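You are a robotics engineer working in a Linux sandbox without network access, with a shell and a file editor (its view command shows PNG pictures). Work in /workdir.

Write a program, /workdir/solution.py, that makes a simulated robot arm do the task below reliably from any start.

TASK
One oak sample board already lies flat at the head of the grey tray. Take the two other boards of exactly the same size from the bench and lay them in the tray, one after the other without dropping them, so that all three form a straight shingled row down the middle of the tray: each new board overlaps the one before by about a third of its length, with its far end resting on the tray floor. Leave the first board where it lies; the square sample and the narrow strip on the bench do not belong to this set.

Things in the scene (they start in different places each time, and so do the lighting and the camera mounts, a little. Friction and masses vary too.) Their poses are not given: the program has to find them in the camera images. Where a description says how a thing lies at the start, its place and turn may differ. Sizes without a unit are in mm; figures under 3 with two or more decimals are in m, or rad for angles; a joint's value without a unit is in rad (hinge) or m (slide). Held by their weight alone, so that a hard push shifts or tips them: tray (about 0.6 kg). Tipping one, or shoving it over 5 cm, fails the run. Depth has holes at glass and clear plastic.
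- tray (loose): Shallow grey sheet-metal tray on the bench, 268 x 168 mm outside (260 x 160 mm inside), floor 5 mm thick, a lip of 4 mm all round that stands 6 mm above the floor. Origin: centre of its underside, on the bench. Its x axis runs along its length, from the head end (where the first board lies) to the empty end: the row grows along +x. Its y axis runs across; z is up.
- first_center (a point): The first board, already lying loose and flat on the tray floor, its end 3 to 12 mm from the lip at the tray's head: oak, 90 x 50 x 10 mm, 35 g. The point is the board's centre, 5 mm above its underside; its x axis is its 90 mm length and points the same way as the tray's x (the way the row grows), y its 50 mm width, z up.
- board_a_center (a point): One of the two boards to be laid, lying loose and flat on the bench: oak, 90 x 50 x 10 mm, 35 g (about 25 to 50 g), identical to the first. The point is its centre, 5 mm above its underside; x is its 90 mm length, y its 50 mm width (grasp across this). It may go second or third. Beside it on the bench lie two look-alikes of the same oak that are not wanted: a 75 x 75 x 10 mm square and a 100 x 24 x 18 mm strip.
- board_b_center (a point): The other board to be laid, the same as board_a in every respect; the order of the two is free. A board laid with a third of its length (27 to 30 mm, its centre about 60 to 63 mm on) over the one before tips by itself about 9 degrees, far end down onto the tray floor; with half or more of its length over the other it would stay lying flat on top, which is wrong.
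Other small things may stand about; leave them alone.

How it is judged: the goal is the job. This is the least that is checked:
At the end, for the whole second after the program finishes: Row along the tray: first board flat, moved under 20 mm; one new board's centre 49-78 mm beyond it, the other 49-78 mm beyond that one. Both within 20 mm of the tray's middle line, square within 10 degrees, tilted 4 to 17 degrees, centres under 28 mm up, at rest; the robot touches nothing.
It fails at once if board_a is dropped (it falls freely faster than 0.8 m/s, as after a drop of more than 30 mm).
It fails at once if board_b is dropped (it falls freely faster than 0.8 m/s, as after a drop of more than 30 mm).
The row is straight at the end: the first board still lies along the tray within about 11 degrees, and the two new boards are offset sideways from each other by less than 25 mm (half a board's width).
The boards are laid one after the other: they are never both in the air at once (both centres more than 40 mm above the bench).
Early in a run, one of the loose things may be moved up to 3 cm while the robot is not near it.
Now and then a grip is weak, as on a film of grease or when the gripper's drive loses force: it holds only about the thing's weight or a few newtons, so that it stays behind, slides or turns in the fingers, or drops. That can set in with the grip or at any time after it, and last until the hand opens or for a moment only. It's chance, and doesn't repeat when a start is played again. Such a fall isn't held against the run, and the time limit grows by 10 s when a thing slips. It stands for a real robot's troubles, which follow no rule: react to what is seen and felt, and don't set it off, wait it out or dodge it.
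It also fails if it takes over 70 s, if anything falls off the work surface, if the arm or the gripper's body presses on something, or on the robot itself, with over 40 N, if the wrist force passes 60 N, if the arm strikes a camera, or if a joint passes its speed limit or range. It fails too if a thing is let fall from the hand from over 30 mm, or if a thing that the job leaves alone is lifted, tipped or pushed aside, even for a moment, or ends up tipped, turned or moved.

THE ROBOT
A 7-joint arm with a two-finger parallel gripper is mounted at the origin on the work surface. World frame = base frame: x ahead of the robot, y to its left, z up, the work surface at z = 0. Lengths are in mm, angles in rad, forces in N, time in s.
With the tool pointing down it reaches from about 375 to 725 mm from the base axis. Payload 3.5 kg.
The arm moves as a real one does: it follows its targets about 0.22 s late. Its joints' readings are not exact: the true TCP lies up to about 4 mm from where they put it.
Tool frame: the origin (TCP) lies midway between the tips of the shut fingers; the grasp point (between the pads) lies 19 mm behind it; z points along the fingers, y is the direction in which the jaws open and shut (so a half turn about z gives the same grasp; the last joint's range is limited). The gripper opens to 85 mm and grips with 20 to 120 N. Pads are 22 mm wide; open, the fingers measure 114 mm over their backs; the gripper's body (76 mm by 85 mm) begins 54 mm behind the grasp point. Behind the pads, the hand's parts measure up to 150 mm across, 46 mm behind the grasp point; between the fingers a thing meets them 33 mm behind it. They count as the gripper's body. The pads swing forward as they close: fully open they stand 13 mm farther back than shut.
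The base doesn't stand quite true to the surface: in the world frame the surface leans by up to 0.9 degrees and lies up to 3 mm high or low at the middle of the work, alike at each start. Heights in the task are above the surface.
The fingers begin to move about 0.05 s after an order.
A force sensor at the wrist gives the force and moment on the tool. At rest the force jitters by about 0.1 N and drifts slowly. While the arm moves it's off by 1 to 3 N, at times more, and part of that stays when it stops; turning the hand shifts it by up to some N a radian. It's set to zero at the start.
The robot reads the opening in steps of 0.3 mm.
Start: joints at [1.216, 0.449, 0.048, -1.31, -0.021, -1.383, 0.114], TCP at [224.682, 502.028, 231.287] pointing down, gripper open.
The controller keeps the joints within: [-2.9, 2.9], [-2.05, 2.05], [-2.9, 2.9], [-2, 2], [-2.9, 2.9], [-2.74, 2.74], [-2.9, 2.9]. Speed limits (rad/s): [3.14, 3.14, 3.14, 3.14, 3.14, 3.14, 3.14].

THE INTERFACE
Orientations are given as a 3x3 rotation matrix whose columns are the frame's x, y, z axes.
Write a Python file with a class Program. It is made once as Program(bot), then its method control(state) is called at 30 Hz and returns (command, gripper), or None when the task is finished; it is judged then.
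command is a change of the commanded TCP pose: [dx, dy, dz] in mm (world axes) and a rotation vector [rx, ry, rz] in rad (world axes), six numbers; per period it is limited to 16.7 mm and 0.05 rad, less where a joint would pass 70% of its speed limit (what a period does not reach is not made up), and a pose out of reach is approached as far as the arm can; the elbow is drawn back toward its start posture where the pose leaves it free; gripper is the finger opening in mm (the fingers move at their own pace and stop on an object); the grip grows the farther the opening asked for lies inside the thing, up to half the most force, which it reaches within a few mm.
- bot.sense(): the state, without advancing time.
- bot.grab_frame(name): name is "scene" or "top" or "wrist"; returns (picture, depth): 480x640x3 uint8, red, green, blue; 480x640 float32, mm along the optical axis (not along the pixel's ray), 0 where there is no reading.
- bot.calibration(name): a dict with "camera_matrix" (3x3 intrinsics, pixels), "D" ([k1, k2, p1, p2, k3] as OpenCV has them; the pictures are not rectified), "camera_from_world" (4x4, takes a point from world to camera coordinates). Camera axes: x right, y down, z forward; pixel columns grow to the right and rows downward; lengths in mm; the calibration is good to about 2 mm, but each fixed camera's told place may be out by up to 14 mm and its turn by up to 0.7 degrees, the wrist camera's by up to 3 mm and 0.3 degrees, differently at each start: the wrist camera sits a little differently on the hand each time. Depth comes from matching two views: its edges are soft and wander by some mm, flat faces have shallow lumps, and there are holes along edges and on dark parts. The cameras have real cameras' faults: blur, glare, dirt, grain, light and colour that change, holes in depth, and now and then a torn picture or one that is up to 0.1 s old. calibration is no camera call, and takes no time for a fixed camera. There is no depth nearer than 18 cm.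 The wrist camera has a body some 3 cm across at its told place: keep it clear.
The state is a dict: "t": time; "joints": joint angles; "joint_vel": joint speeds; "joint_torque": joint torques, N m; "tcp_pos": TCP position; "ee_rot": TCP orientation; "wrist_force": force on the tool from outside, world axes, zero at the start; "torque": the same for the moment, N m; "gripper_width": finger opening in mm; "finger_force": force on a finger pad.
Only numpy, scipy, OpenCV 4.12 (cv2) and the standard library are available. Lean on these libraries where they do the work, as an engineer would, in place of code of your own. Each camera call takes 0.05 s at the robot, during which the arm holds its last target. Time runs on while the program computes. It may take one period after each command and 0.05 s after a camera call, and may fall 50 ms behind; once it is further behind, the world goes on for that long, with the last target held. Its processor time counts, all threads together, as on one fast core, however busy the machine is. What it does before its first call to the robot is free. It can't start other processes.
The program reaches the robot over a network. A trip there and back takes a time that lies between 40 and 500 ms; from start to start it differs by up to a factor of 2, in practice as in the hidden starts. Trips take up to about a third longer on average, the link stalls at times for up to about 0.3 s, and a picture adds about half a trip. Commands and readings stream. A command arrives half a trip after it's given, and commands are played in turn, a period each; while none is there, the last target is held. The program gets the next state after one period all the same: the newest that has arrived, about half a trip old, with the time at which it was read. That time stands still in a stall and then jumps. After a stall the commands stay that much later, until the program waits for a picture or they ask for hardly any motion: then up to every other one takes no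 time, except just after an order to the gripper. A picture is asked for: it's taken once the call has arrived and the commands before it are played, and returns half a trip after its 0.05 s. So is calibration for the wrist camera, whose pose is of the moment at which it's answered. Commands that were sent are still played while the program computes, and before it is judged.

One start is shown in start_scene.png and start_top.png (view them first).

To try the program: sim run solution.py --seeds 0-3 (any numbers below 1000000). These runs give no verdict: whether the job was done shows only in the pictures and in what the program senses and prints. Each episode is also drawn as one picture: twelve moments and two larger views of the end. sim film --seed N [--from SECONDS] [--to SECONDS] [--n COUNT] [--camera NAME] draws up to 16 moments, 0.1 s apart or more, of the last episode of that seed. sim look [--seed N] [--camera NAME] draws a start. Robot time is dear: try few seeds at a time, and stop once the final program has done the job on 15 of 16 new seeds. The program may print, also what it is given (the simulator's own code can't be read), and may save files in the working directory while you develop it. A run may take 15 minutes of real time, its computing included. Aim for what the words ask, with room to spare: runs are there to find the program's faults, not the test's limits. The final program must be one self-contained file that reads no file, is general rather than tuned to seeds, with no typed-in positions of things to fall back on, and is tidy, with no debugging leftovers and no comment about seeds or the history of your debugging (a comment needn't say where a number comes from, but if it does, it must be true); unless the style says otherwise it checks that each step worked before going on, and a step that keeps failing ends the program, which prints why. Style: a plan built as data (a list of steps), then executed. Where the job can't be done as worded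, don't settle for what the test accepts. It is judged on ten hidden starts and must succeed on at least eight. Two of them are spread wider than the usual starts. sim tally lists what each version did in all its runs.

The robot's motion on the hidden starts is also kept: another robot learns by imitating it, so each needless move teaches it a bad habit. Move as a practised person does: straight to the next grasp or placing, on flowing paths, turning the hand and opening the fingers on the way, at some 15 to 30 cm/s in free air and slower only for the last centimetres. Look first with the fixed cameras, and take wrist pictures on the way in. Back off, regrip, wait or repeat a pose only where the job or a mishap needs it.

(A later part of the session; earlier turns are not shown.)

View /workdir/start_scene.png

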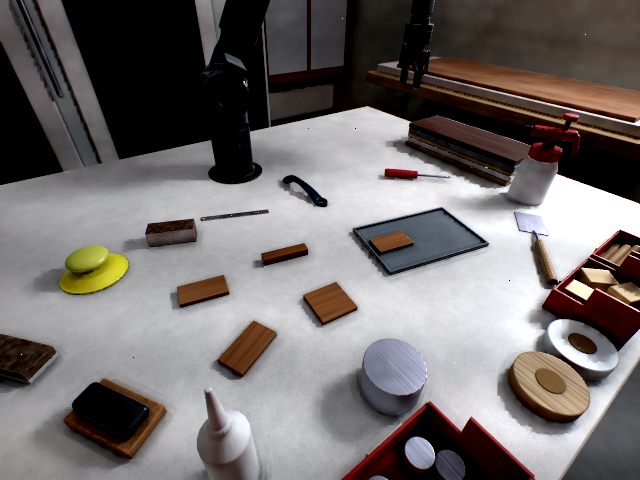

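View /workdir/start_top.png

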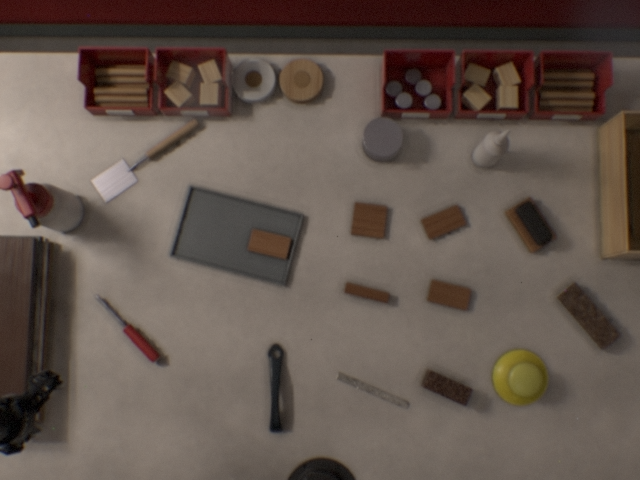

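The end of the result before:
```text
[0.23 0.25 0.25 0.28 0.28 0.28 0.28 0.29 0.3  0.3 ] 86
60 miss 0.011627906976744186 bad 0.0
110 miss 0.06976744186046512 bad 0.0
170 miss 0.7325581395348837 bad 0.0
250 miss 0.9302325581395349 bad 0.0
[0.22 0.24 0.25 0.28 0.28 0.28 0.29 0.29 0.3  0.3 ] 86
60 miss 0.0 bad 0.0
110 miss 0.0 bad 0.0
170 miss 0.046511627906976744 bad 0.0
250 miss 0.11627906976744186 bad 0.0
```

```bash
cd /workdir; awk 'length>120' solution.py; python3 -m pyflakes solution.py 2>&1 | head -3; sim run solution.py --seeds 200-207
```

```text
seed 200: ran (22.19 s, 0.34 s of it while the program computed)
  peaks (forces smoothed over 0.04 s; joint_speed as a share of its limit): {'wrist_N': 13.14, 'joint_speed': 0.34}
  printed:
    Done: the three boards lie in a shingled row.
seed 201: ran (23.75 s, 0.38 s of it while the program computed)
  peaks (forces smoothed over 0.04 s; joint_speed as a share of its limit): {'wrist_N': 17.4, 'joint_speed': 0.35}
  printed:
    Done: the three boards lie in a shingled row.
seed 202: ran (25.22 s, 0.42 s of it while the program computed)
  peaks (forces smoothed over 0.04 s; joint_speed as a share of its limit): {'wrist_N': 8.78, 'joint_speed': 0.34}
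  printed:
    Done: the three boards lie in a shingled row.
seed 203: ran (21.77 s, 0.44 s of it while the program computed)
  peaks (forces smoothed over 0.04 s; joint_speed as a share of its limit): {'wrist_N': 18.11, 'joint_speed': 0.32}
  printed:
    Done: the three boards lie in a shingled row.
seed 204: ran (26.06 s, 0.32 s of it while the program computed)
  peaks (forces smoothed over 0.04 s; joint_speed as a share of its limit): {'wrist_N': 15.08, 'joint_speed': 0.32}
  printed:
    17.9 s: carry (third board) failed: the grip went weak
    Done: the three boards lie in a shingled row.
seed 205: ran (20.97 s, 0.25 s of it while the program computed)
  peaks (forces smoothed over 0.04 s; joint_speed as a share of its limit): {'wrist_N': 18.45, 'joint_speed': 0.36}
  printed:
    Done: the three boards lie in a shingled row.
seed 206: ran (21.92 s, 0.38 s of it while the program computed)
  peaks (forces smoothed over 0.04 s; joint_speed as a share of its limit): {'wrist_N': 12.02, 'joint_speed': 0.43}
  printed:
    Done: the three boards lie in a shingled row.
seed 207: ran (23.7 s, 0.4 s of it while the program computed)
  peaks (forces smoothed over 0.04 s; joint_speed as a share of its limit): {'wrist_N': 10.98, 'joint_speed': 0.35}
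  printed:
    Done: the three boards lie in a shingled row.
seed 200 drawn, picture: /workdir/pics/film_52_200.png
seed 201 drawn, picture: /workdir/pics/film_52_201.png
seed 202 drawn, picture: /workdir/pics/film_52_202.png
seed 203 drawn, picture: /workdir/pics/film_52_203.png
seed 204 drawn, picture: /workdir/pics/film_52_204.png
seed 205 drawn, picture: /workdir/pics/film_52_205.png
seed 206 drawn, picture: /workdir/pics/film_52_206.png
seed 207 drawn, picture: /workdir/pics/film_52_207.png
8 run
```

```bash
cd /workdir; sim run solution.py --seeds 208-215 | grep -v -e drawn -e printed; python3 - <<'E'
import cv2,glob,numpy as np
for k,r in enumerate((range(200,208),range(208,216))):
    ims=[cv2.resize(cv2.imread(glob.glob(f'pics/film_*_{s}.png')[0])[675:],None,fx=.8,fy=.8) for s in r]
    cv2.imwrite(f'dev/end{k}.png',np.vstack([np.hstack(ims[i:i+2]) for i in range(0,8,2)]))
E
```

View /workdir/dev/end0.png

View /workdir/dev/end1.png

```text
seed 208: ran (24.07 s, 0.45 s of it while the program computed)
  peaks (forces smoothed over 0.04 s; joint_speed as a share of its limit): {'wrist_N': 6.81, 'joint_speed': 0.36}
    Done: the three boards lie in a shingled row.
seed 209: ran (24.64 s, 0.43 s of it while the program computed)
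  peaks (forces smoothed over 0.04 s; joint_speed as a share of its limit): {'wrist_N': 16.62, 'joint_speed': 0.3}
    Done: the three boards lie in a shingled row.
seed 210: ran (23.67 s, 0.47 s of it while the program computed)
  peaks (forces smoothed over 0.04 s; joint_speed as a share of its limit): {'wrist_N': 24.32, 'joint_speed': 0.31}
    Done: the three boards lie in a shingled row.
seed 211: ran (22.95 s, 0.43 s of it while the program computed)
  peaks (forces smoothed over 0.04 s; joint_speed as a share of its limit): {'wrist_N': 11.43, 'joint_speed': 0.36}
    Done: the three boards lie in a shingled row.
seed 212: ran (22.29 s, 0.45 s of it while the program computed)
  peaks (forces smoothed over 0.04 s; joint_speed as a share of its limit): {'wrist_N': 19.93, 'joint_speed': 0.28}
    Done: the three boards lie in a shingled row.
seed 213: ran (22.05 s, 0.38 s of it while the program computed)
  peaks (forces smoothed over 0.04 s; joint_speed as a share of its limit): {'wrist_N': 15.96, 'joint_speed': 0.3}
    Done: the three boards lie in a shingled row.
seed 214: ran (25.56 s, 0.33 s of it while the program computed)
  peaks (forces smoothed over 0.04 s; joint_speed as a share of its limit): {'wrist_N': 11.38, 'joint_speed': 0.33}
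    Done: the three boards lie in a shingled row.
seed 215: ran (24.38 s, 0.32 s of it while the program computed)
  peaks (forces smoothed over 0.04 s; joint_speed as a share of its limit): {'wrist_N': 16.21, 'joint_speed': 0.36}
    16.0 s: carry (third board) failed: the grip went weak
    Done: the three boards lie in a shingled row.
8 run
```

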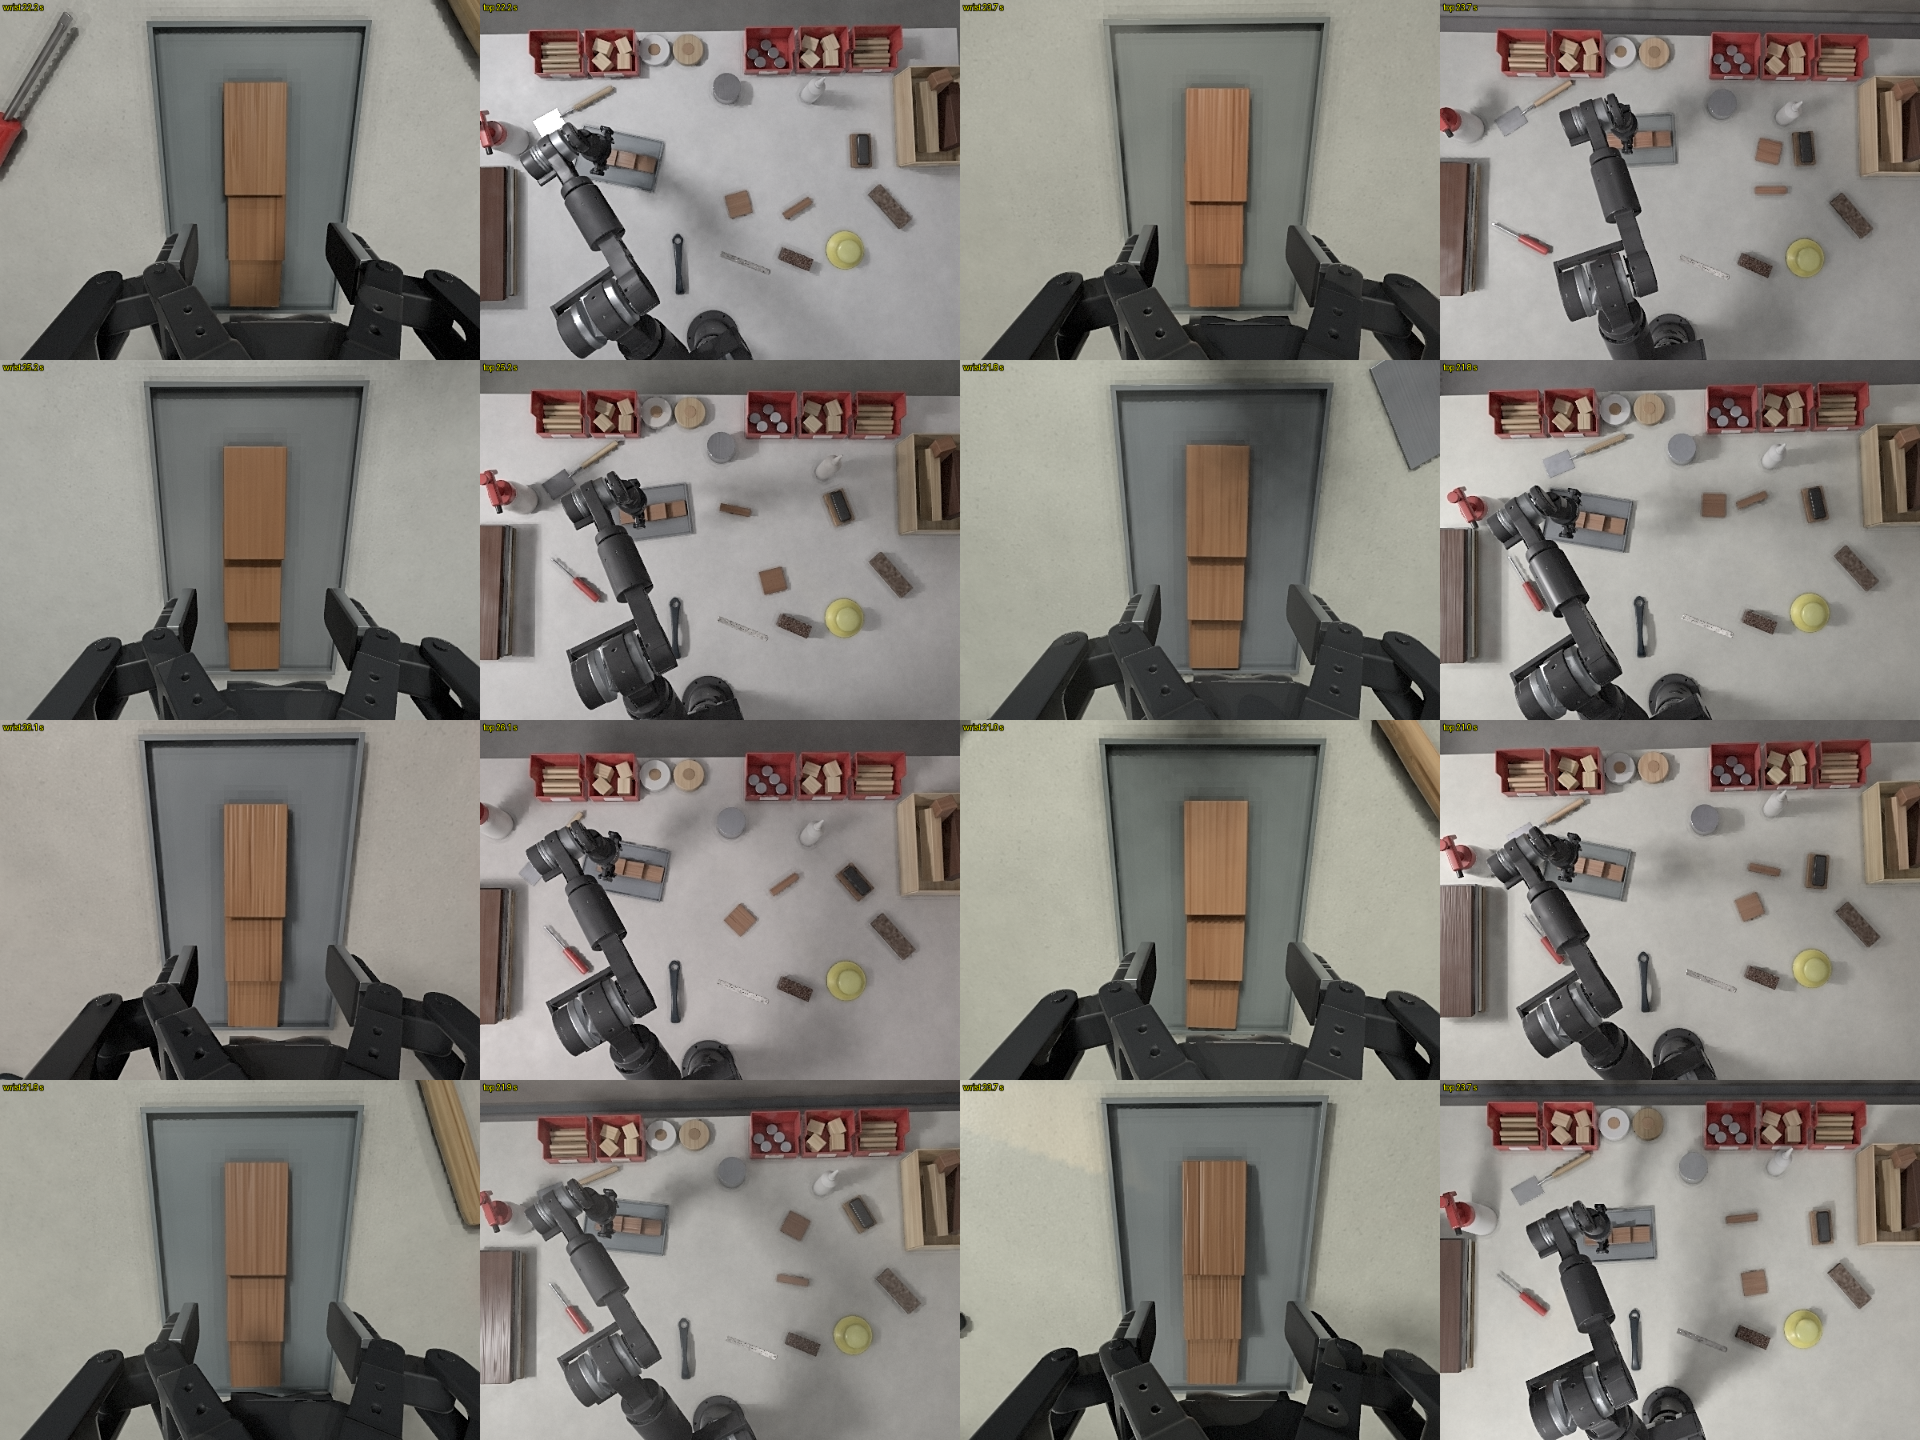

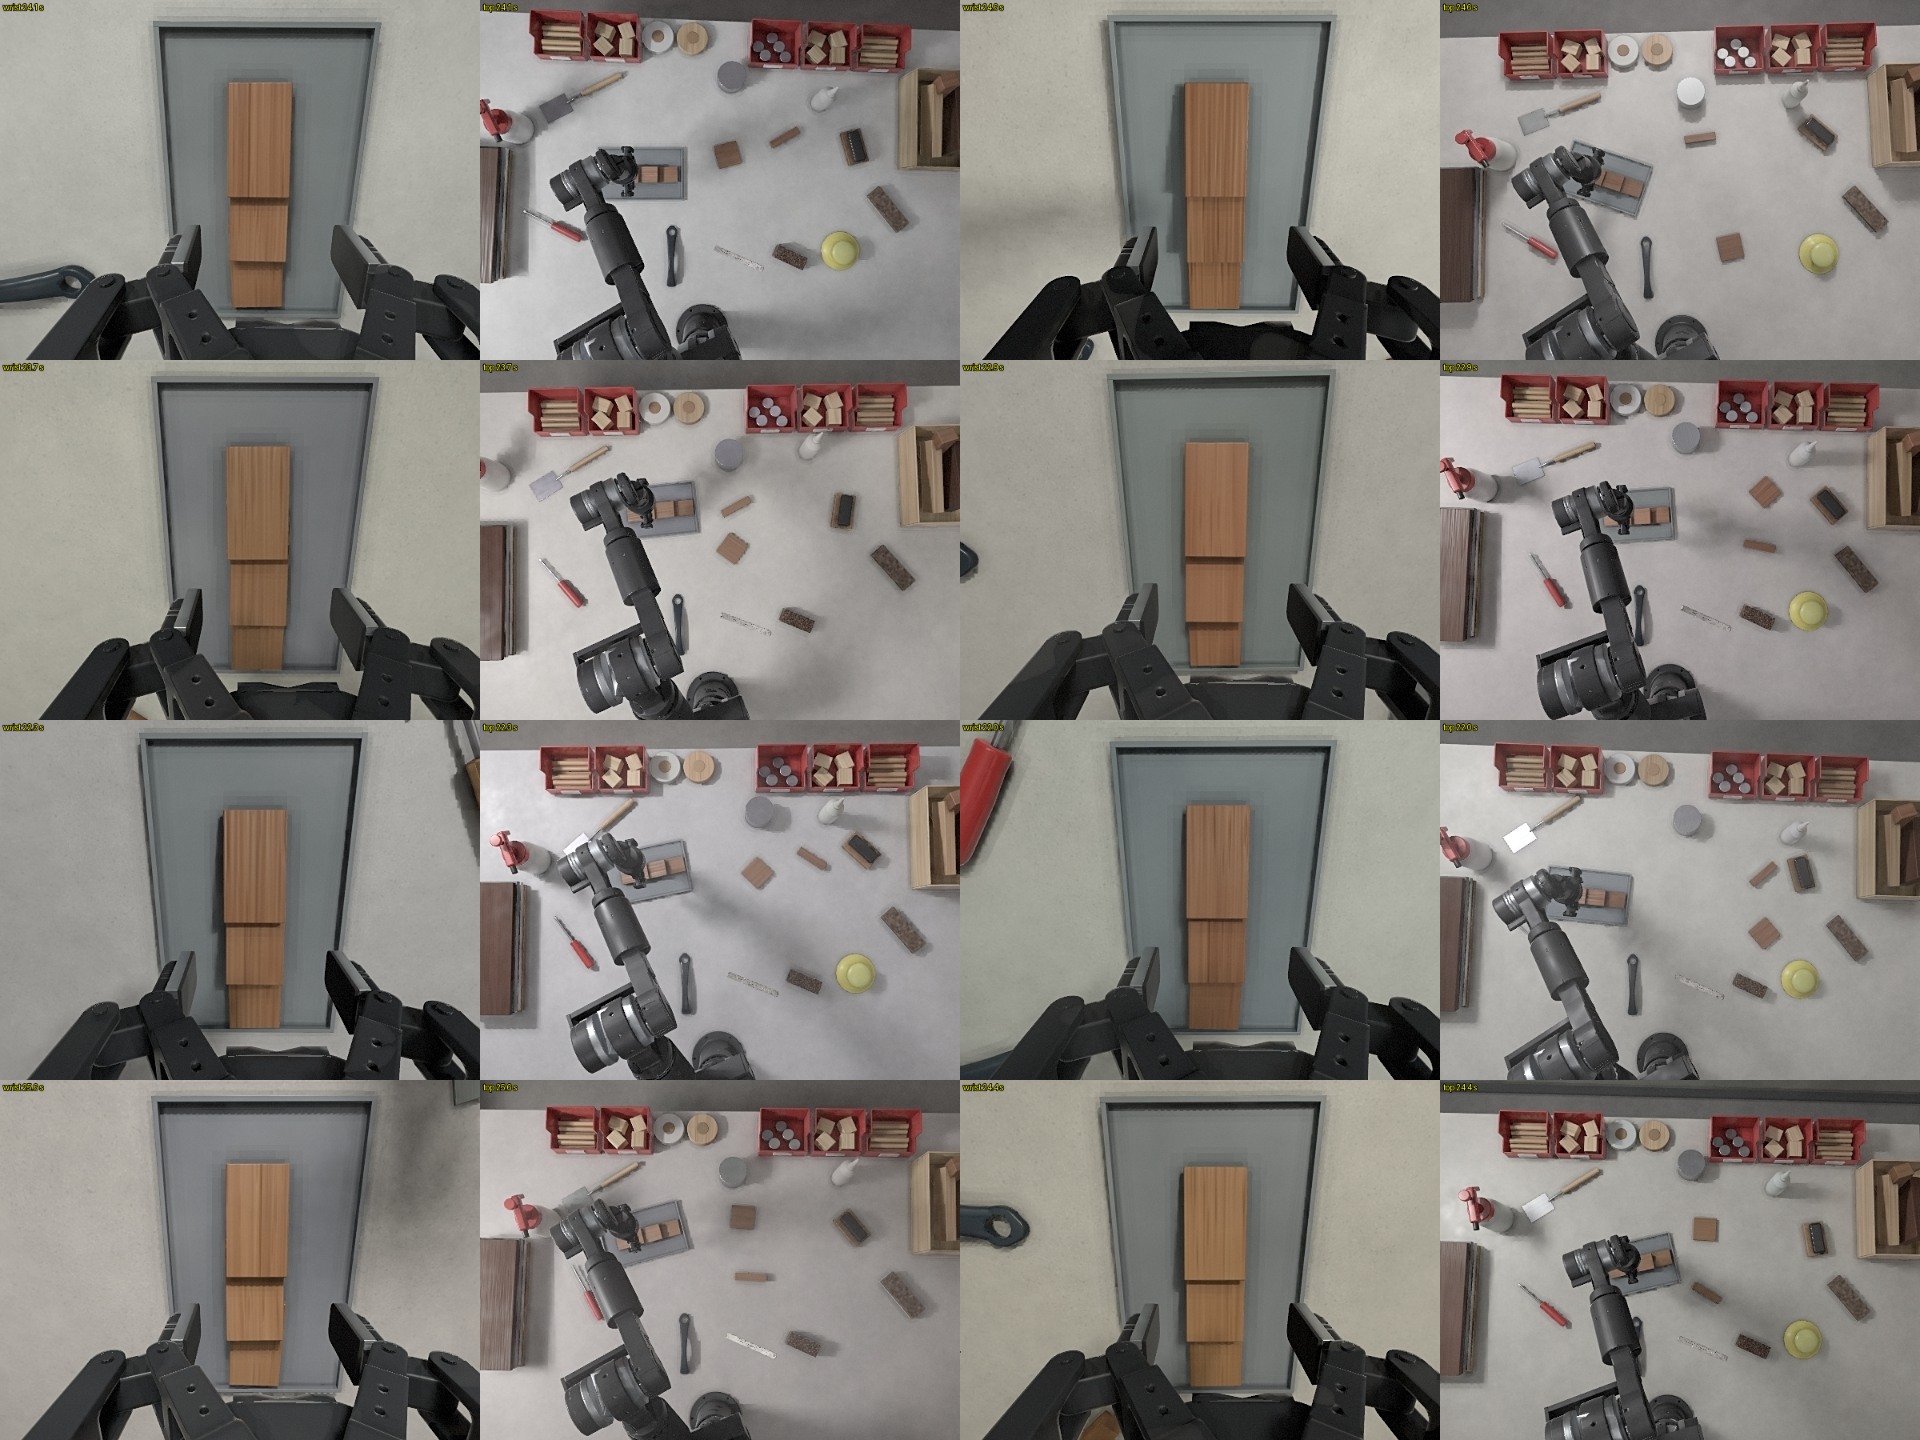

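```bash
cd /workdir; python3 - <<'E'
import cv2,glob,numpy as np
rows=[]
for s in (200,210,214,204):
    im=cv2.imread(glob.glob(f'pics/film_*_{s}.png')[0]);rows.append(cv2.resize(np.hstack([im[:225,:300],im[450:675,900:1200]]),None,fx=1.6,fy=1.6))
cv2.imwrite('dev/a.png',np.vstack([np.hstack(rows[:2]),np.hstack(rows[2:])]))
E
sim tally | tail -15; grep -n -i -e seed -e debug -e "open(" solution.py; wc -l solution.py
```

View /workdir/dev/a.png

```text
version 1, dev/probe.py: 6 runs, on seeds 0-5; peak wrist force 0 N, highest fall 0 mm, largest shift of a thing to be left alone 0 mm
version 2, dev/exp1.py: 2 runs, on seeds 2,5; peak wrist force 32 N, highest fall 1 mm, largest shift of a thing to be left alone 0 mm
version 3, dev/dbg.py: 3 runs, on seeds 0-2; peak wrist force 17 N, highest fall 1 mm, largest shift of a thing to be left alone 0 mm
version 4, dev/dbg.py: 6 runs, on seeds 3-8; peak wrist force 20 N, highest fall 1 mm, largest shift of a thing to be left alone 0 mm
version 5, dev/dbg.py: 1 runs, on seeds 9; peak wrist force 20 N, highest fall 58 mm, largest shift of a thing to be left alone 2 mm
version 6, dev/dbg.py: 1 runs, on seeds 10; peak wrist force 20 N, highest fall 63 mm, largest shift of a thing to be left alone 2 mm
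version 7, dev/dbg.py: 1 runs, on seeds 11; peak wrist force 17 N, highest fall 55 mm, largest shift of a thing to be left alone 1 mm
version 8, dev/dbg.py: 24 runs, on seeds 100-123; peak wrist force 0 N, highest fall 0 mm, largest shift of a thing to be left alone 0 mm
version 9, solution.py as it stands: 16 runs, on seeds 200-215; peak wrist force 24 N, highest fall 4 mm, largest shift of a thing to be left alone 1 mm
891 solution.py
```

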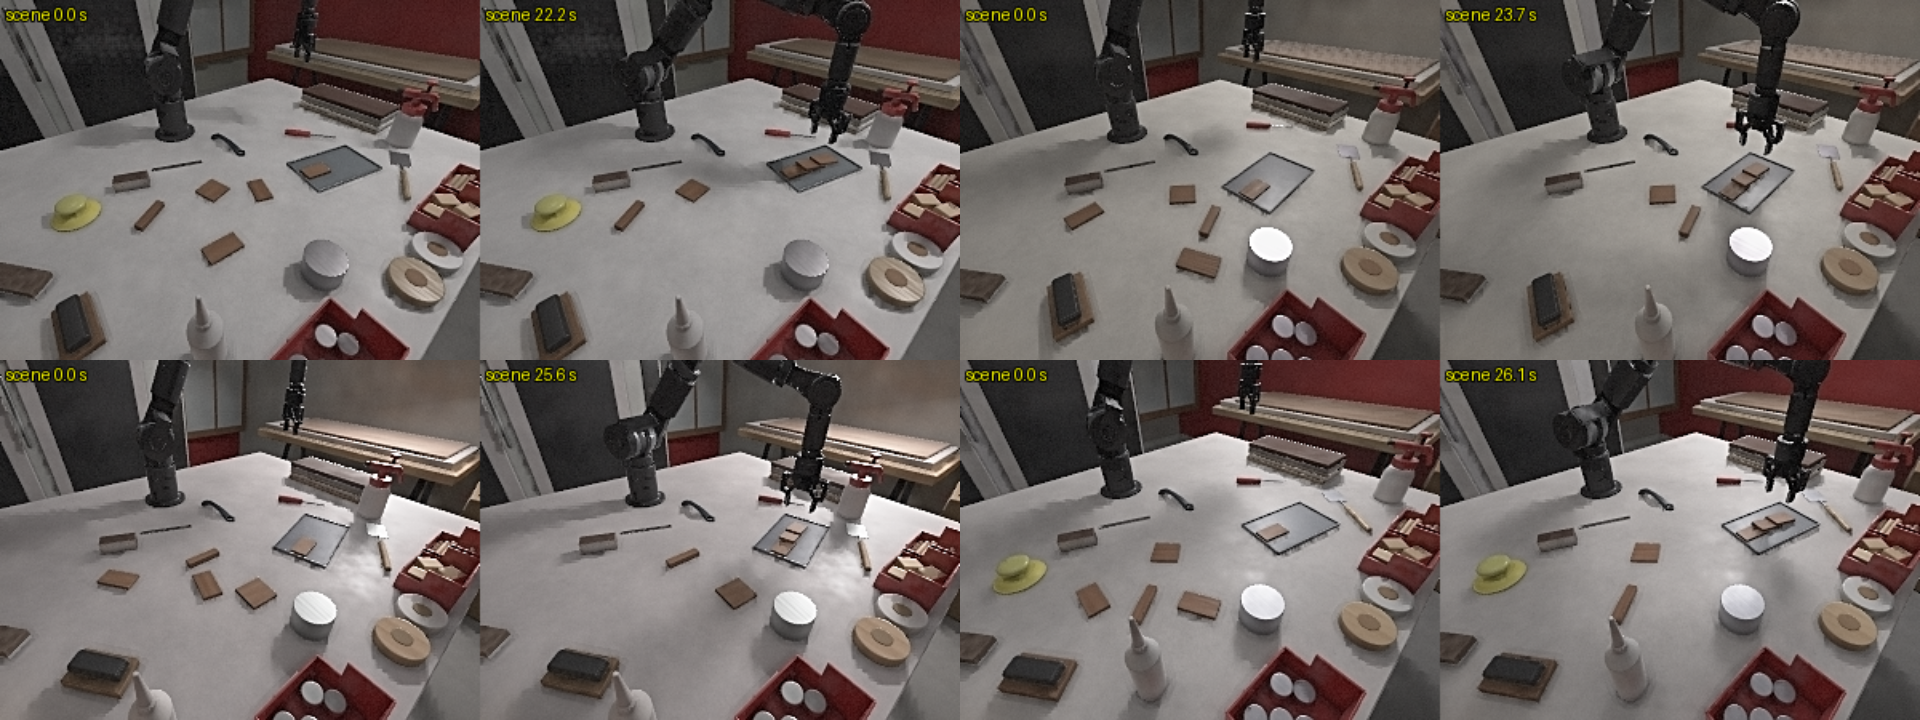

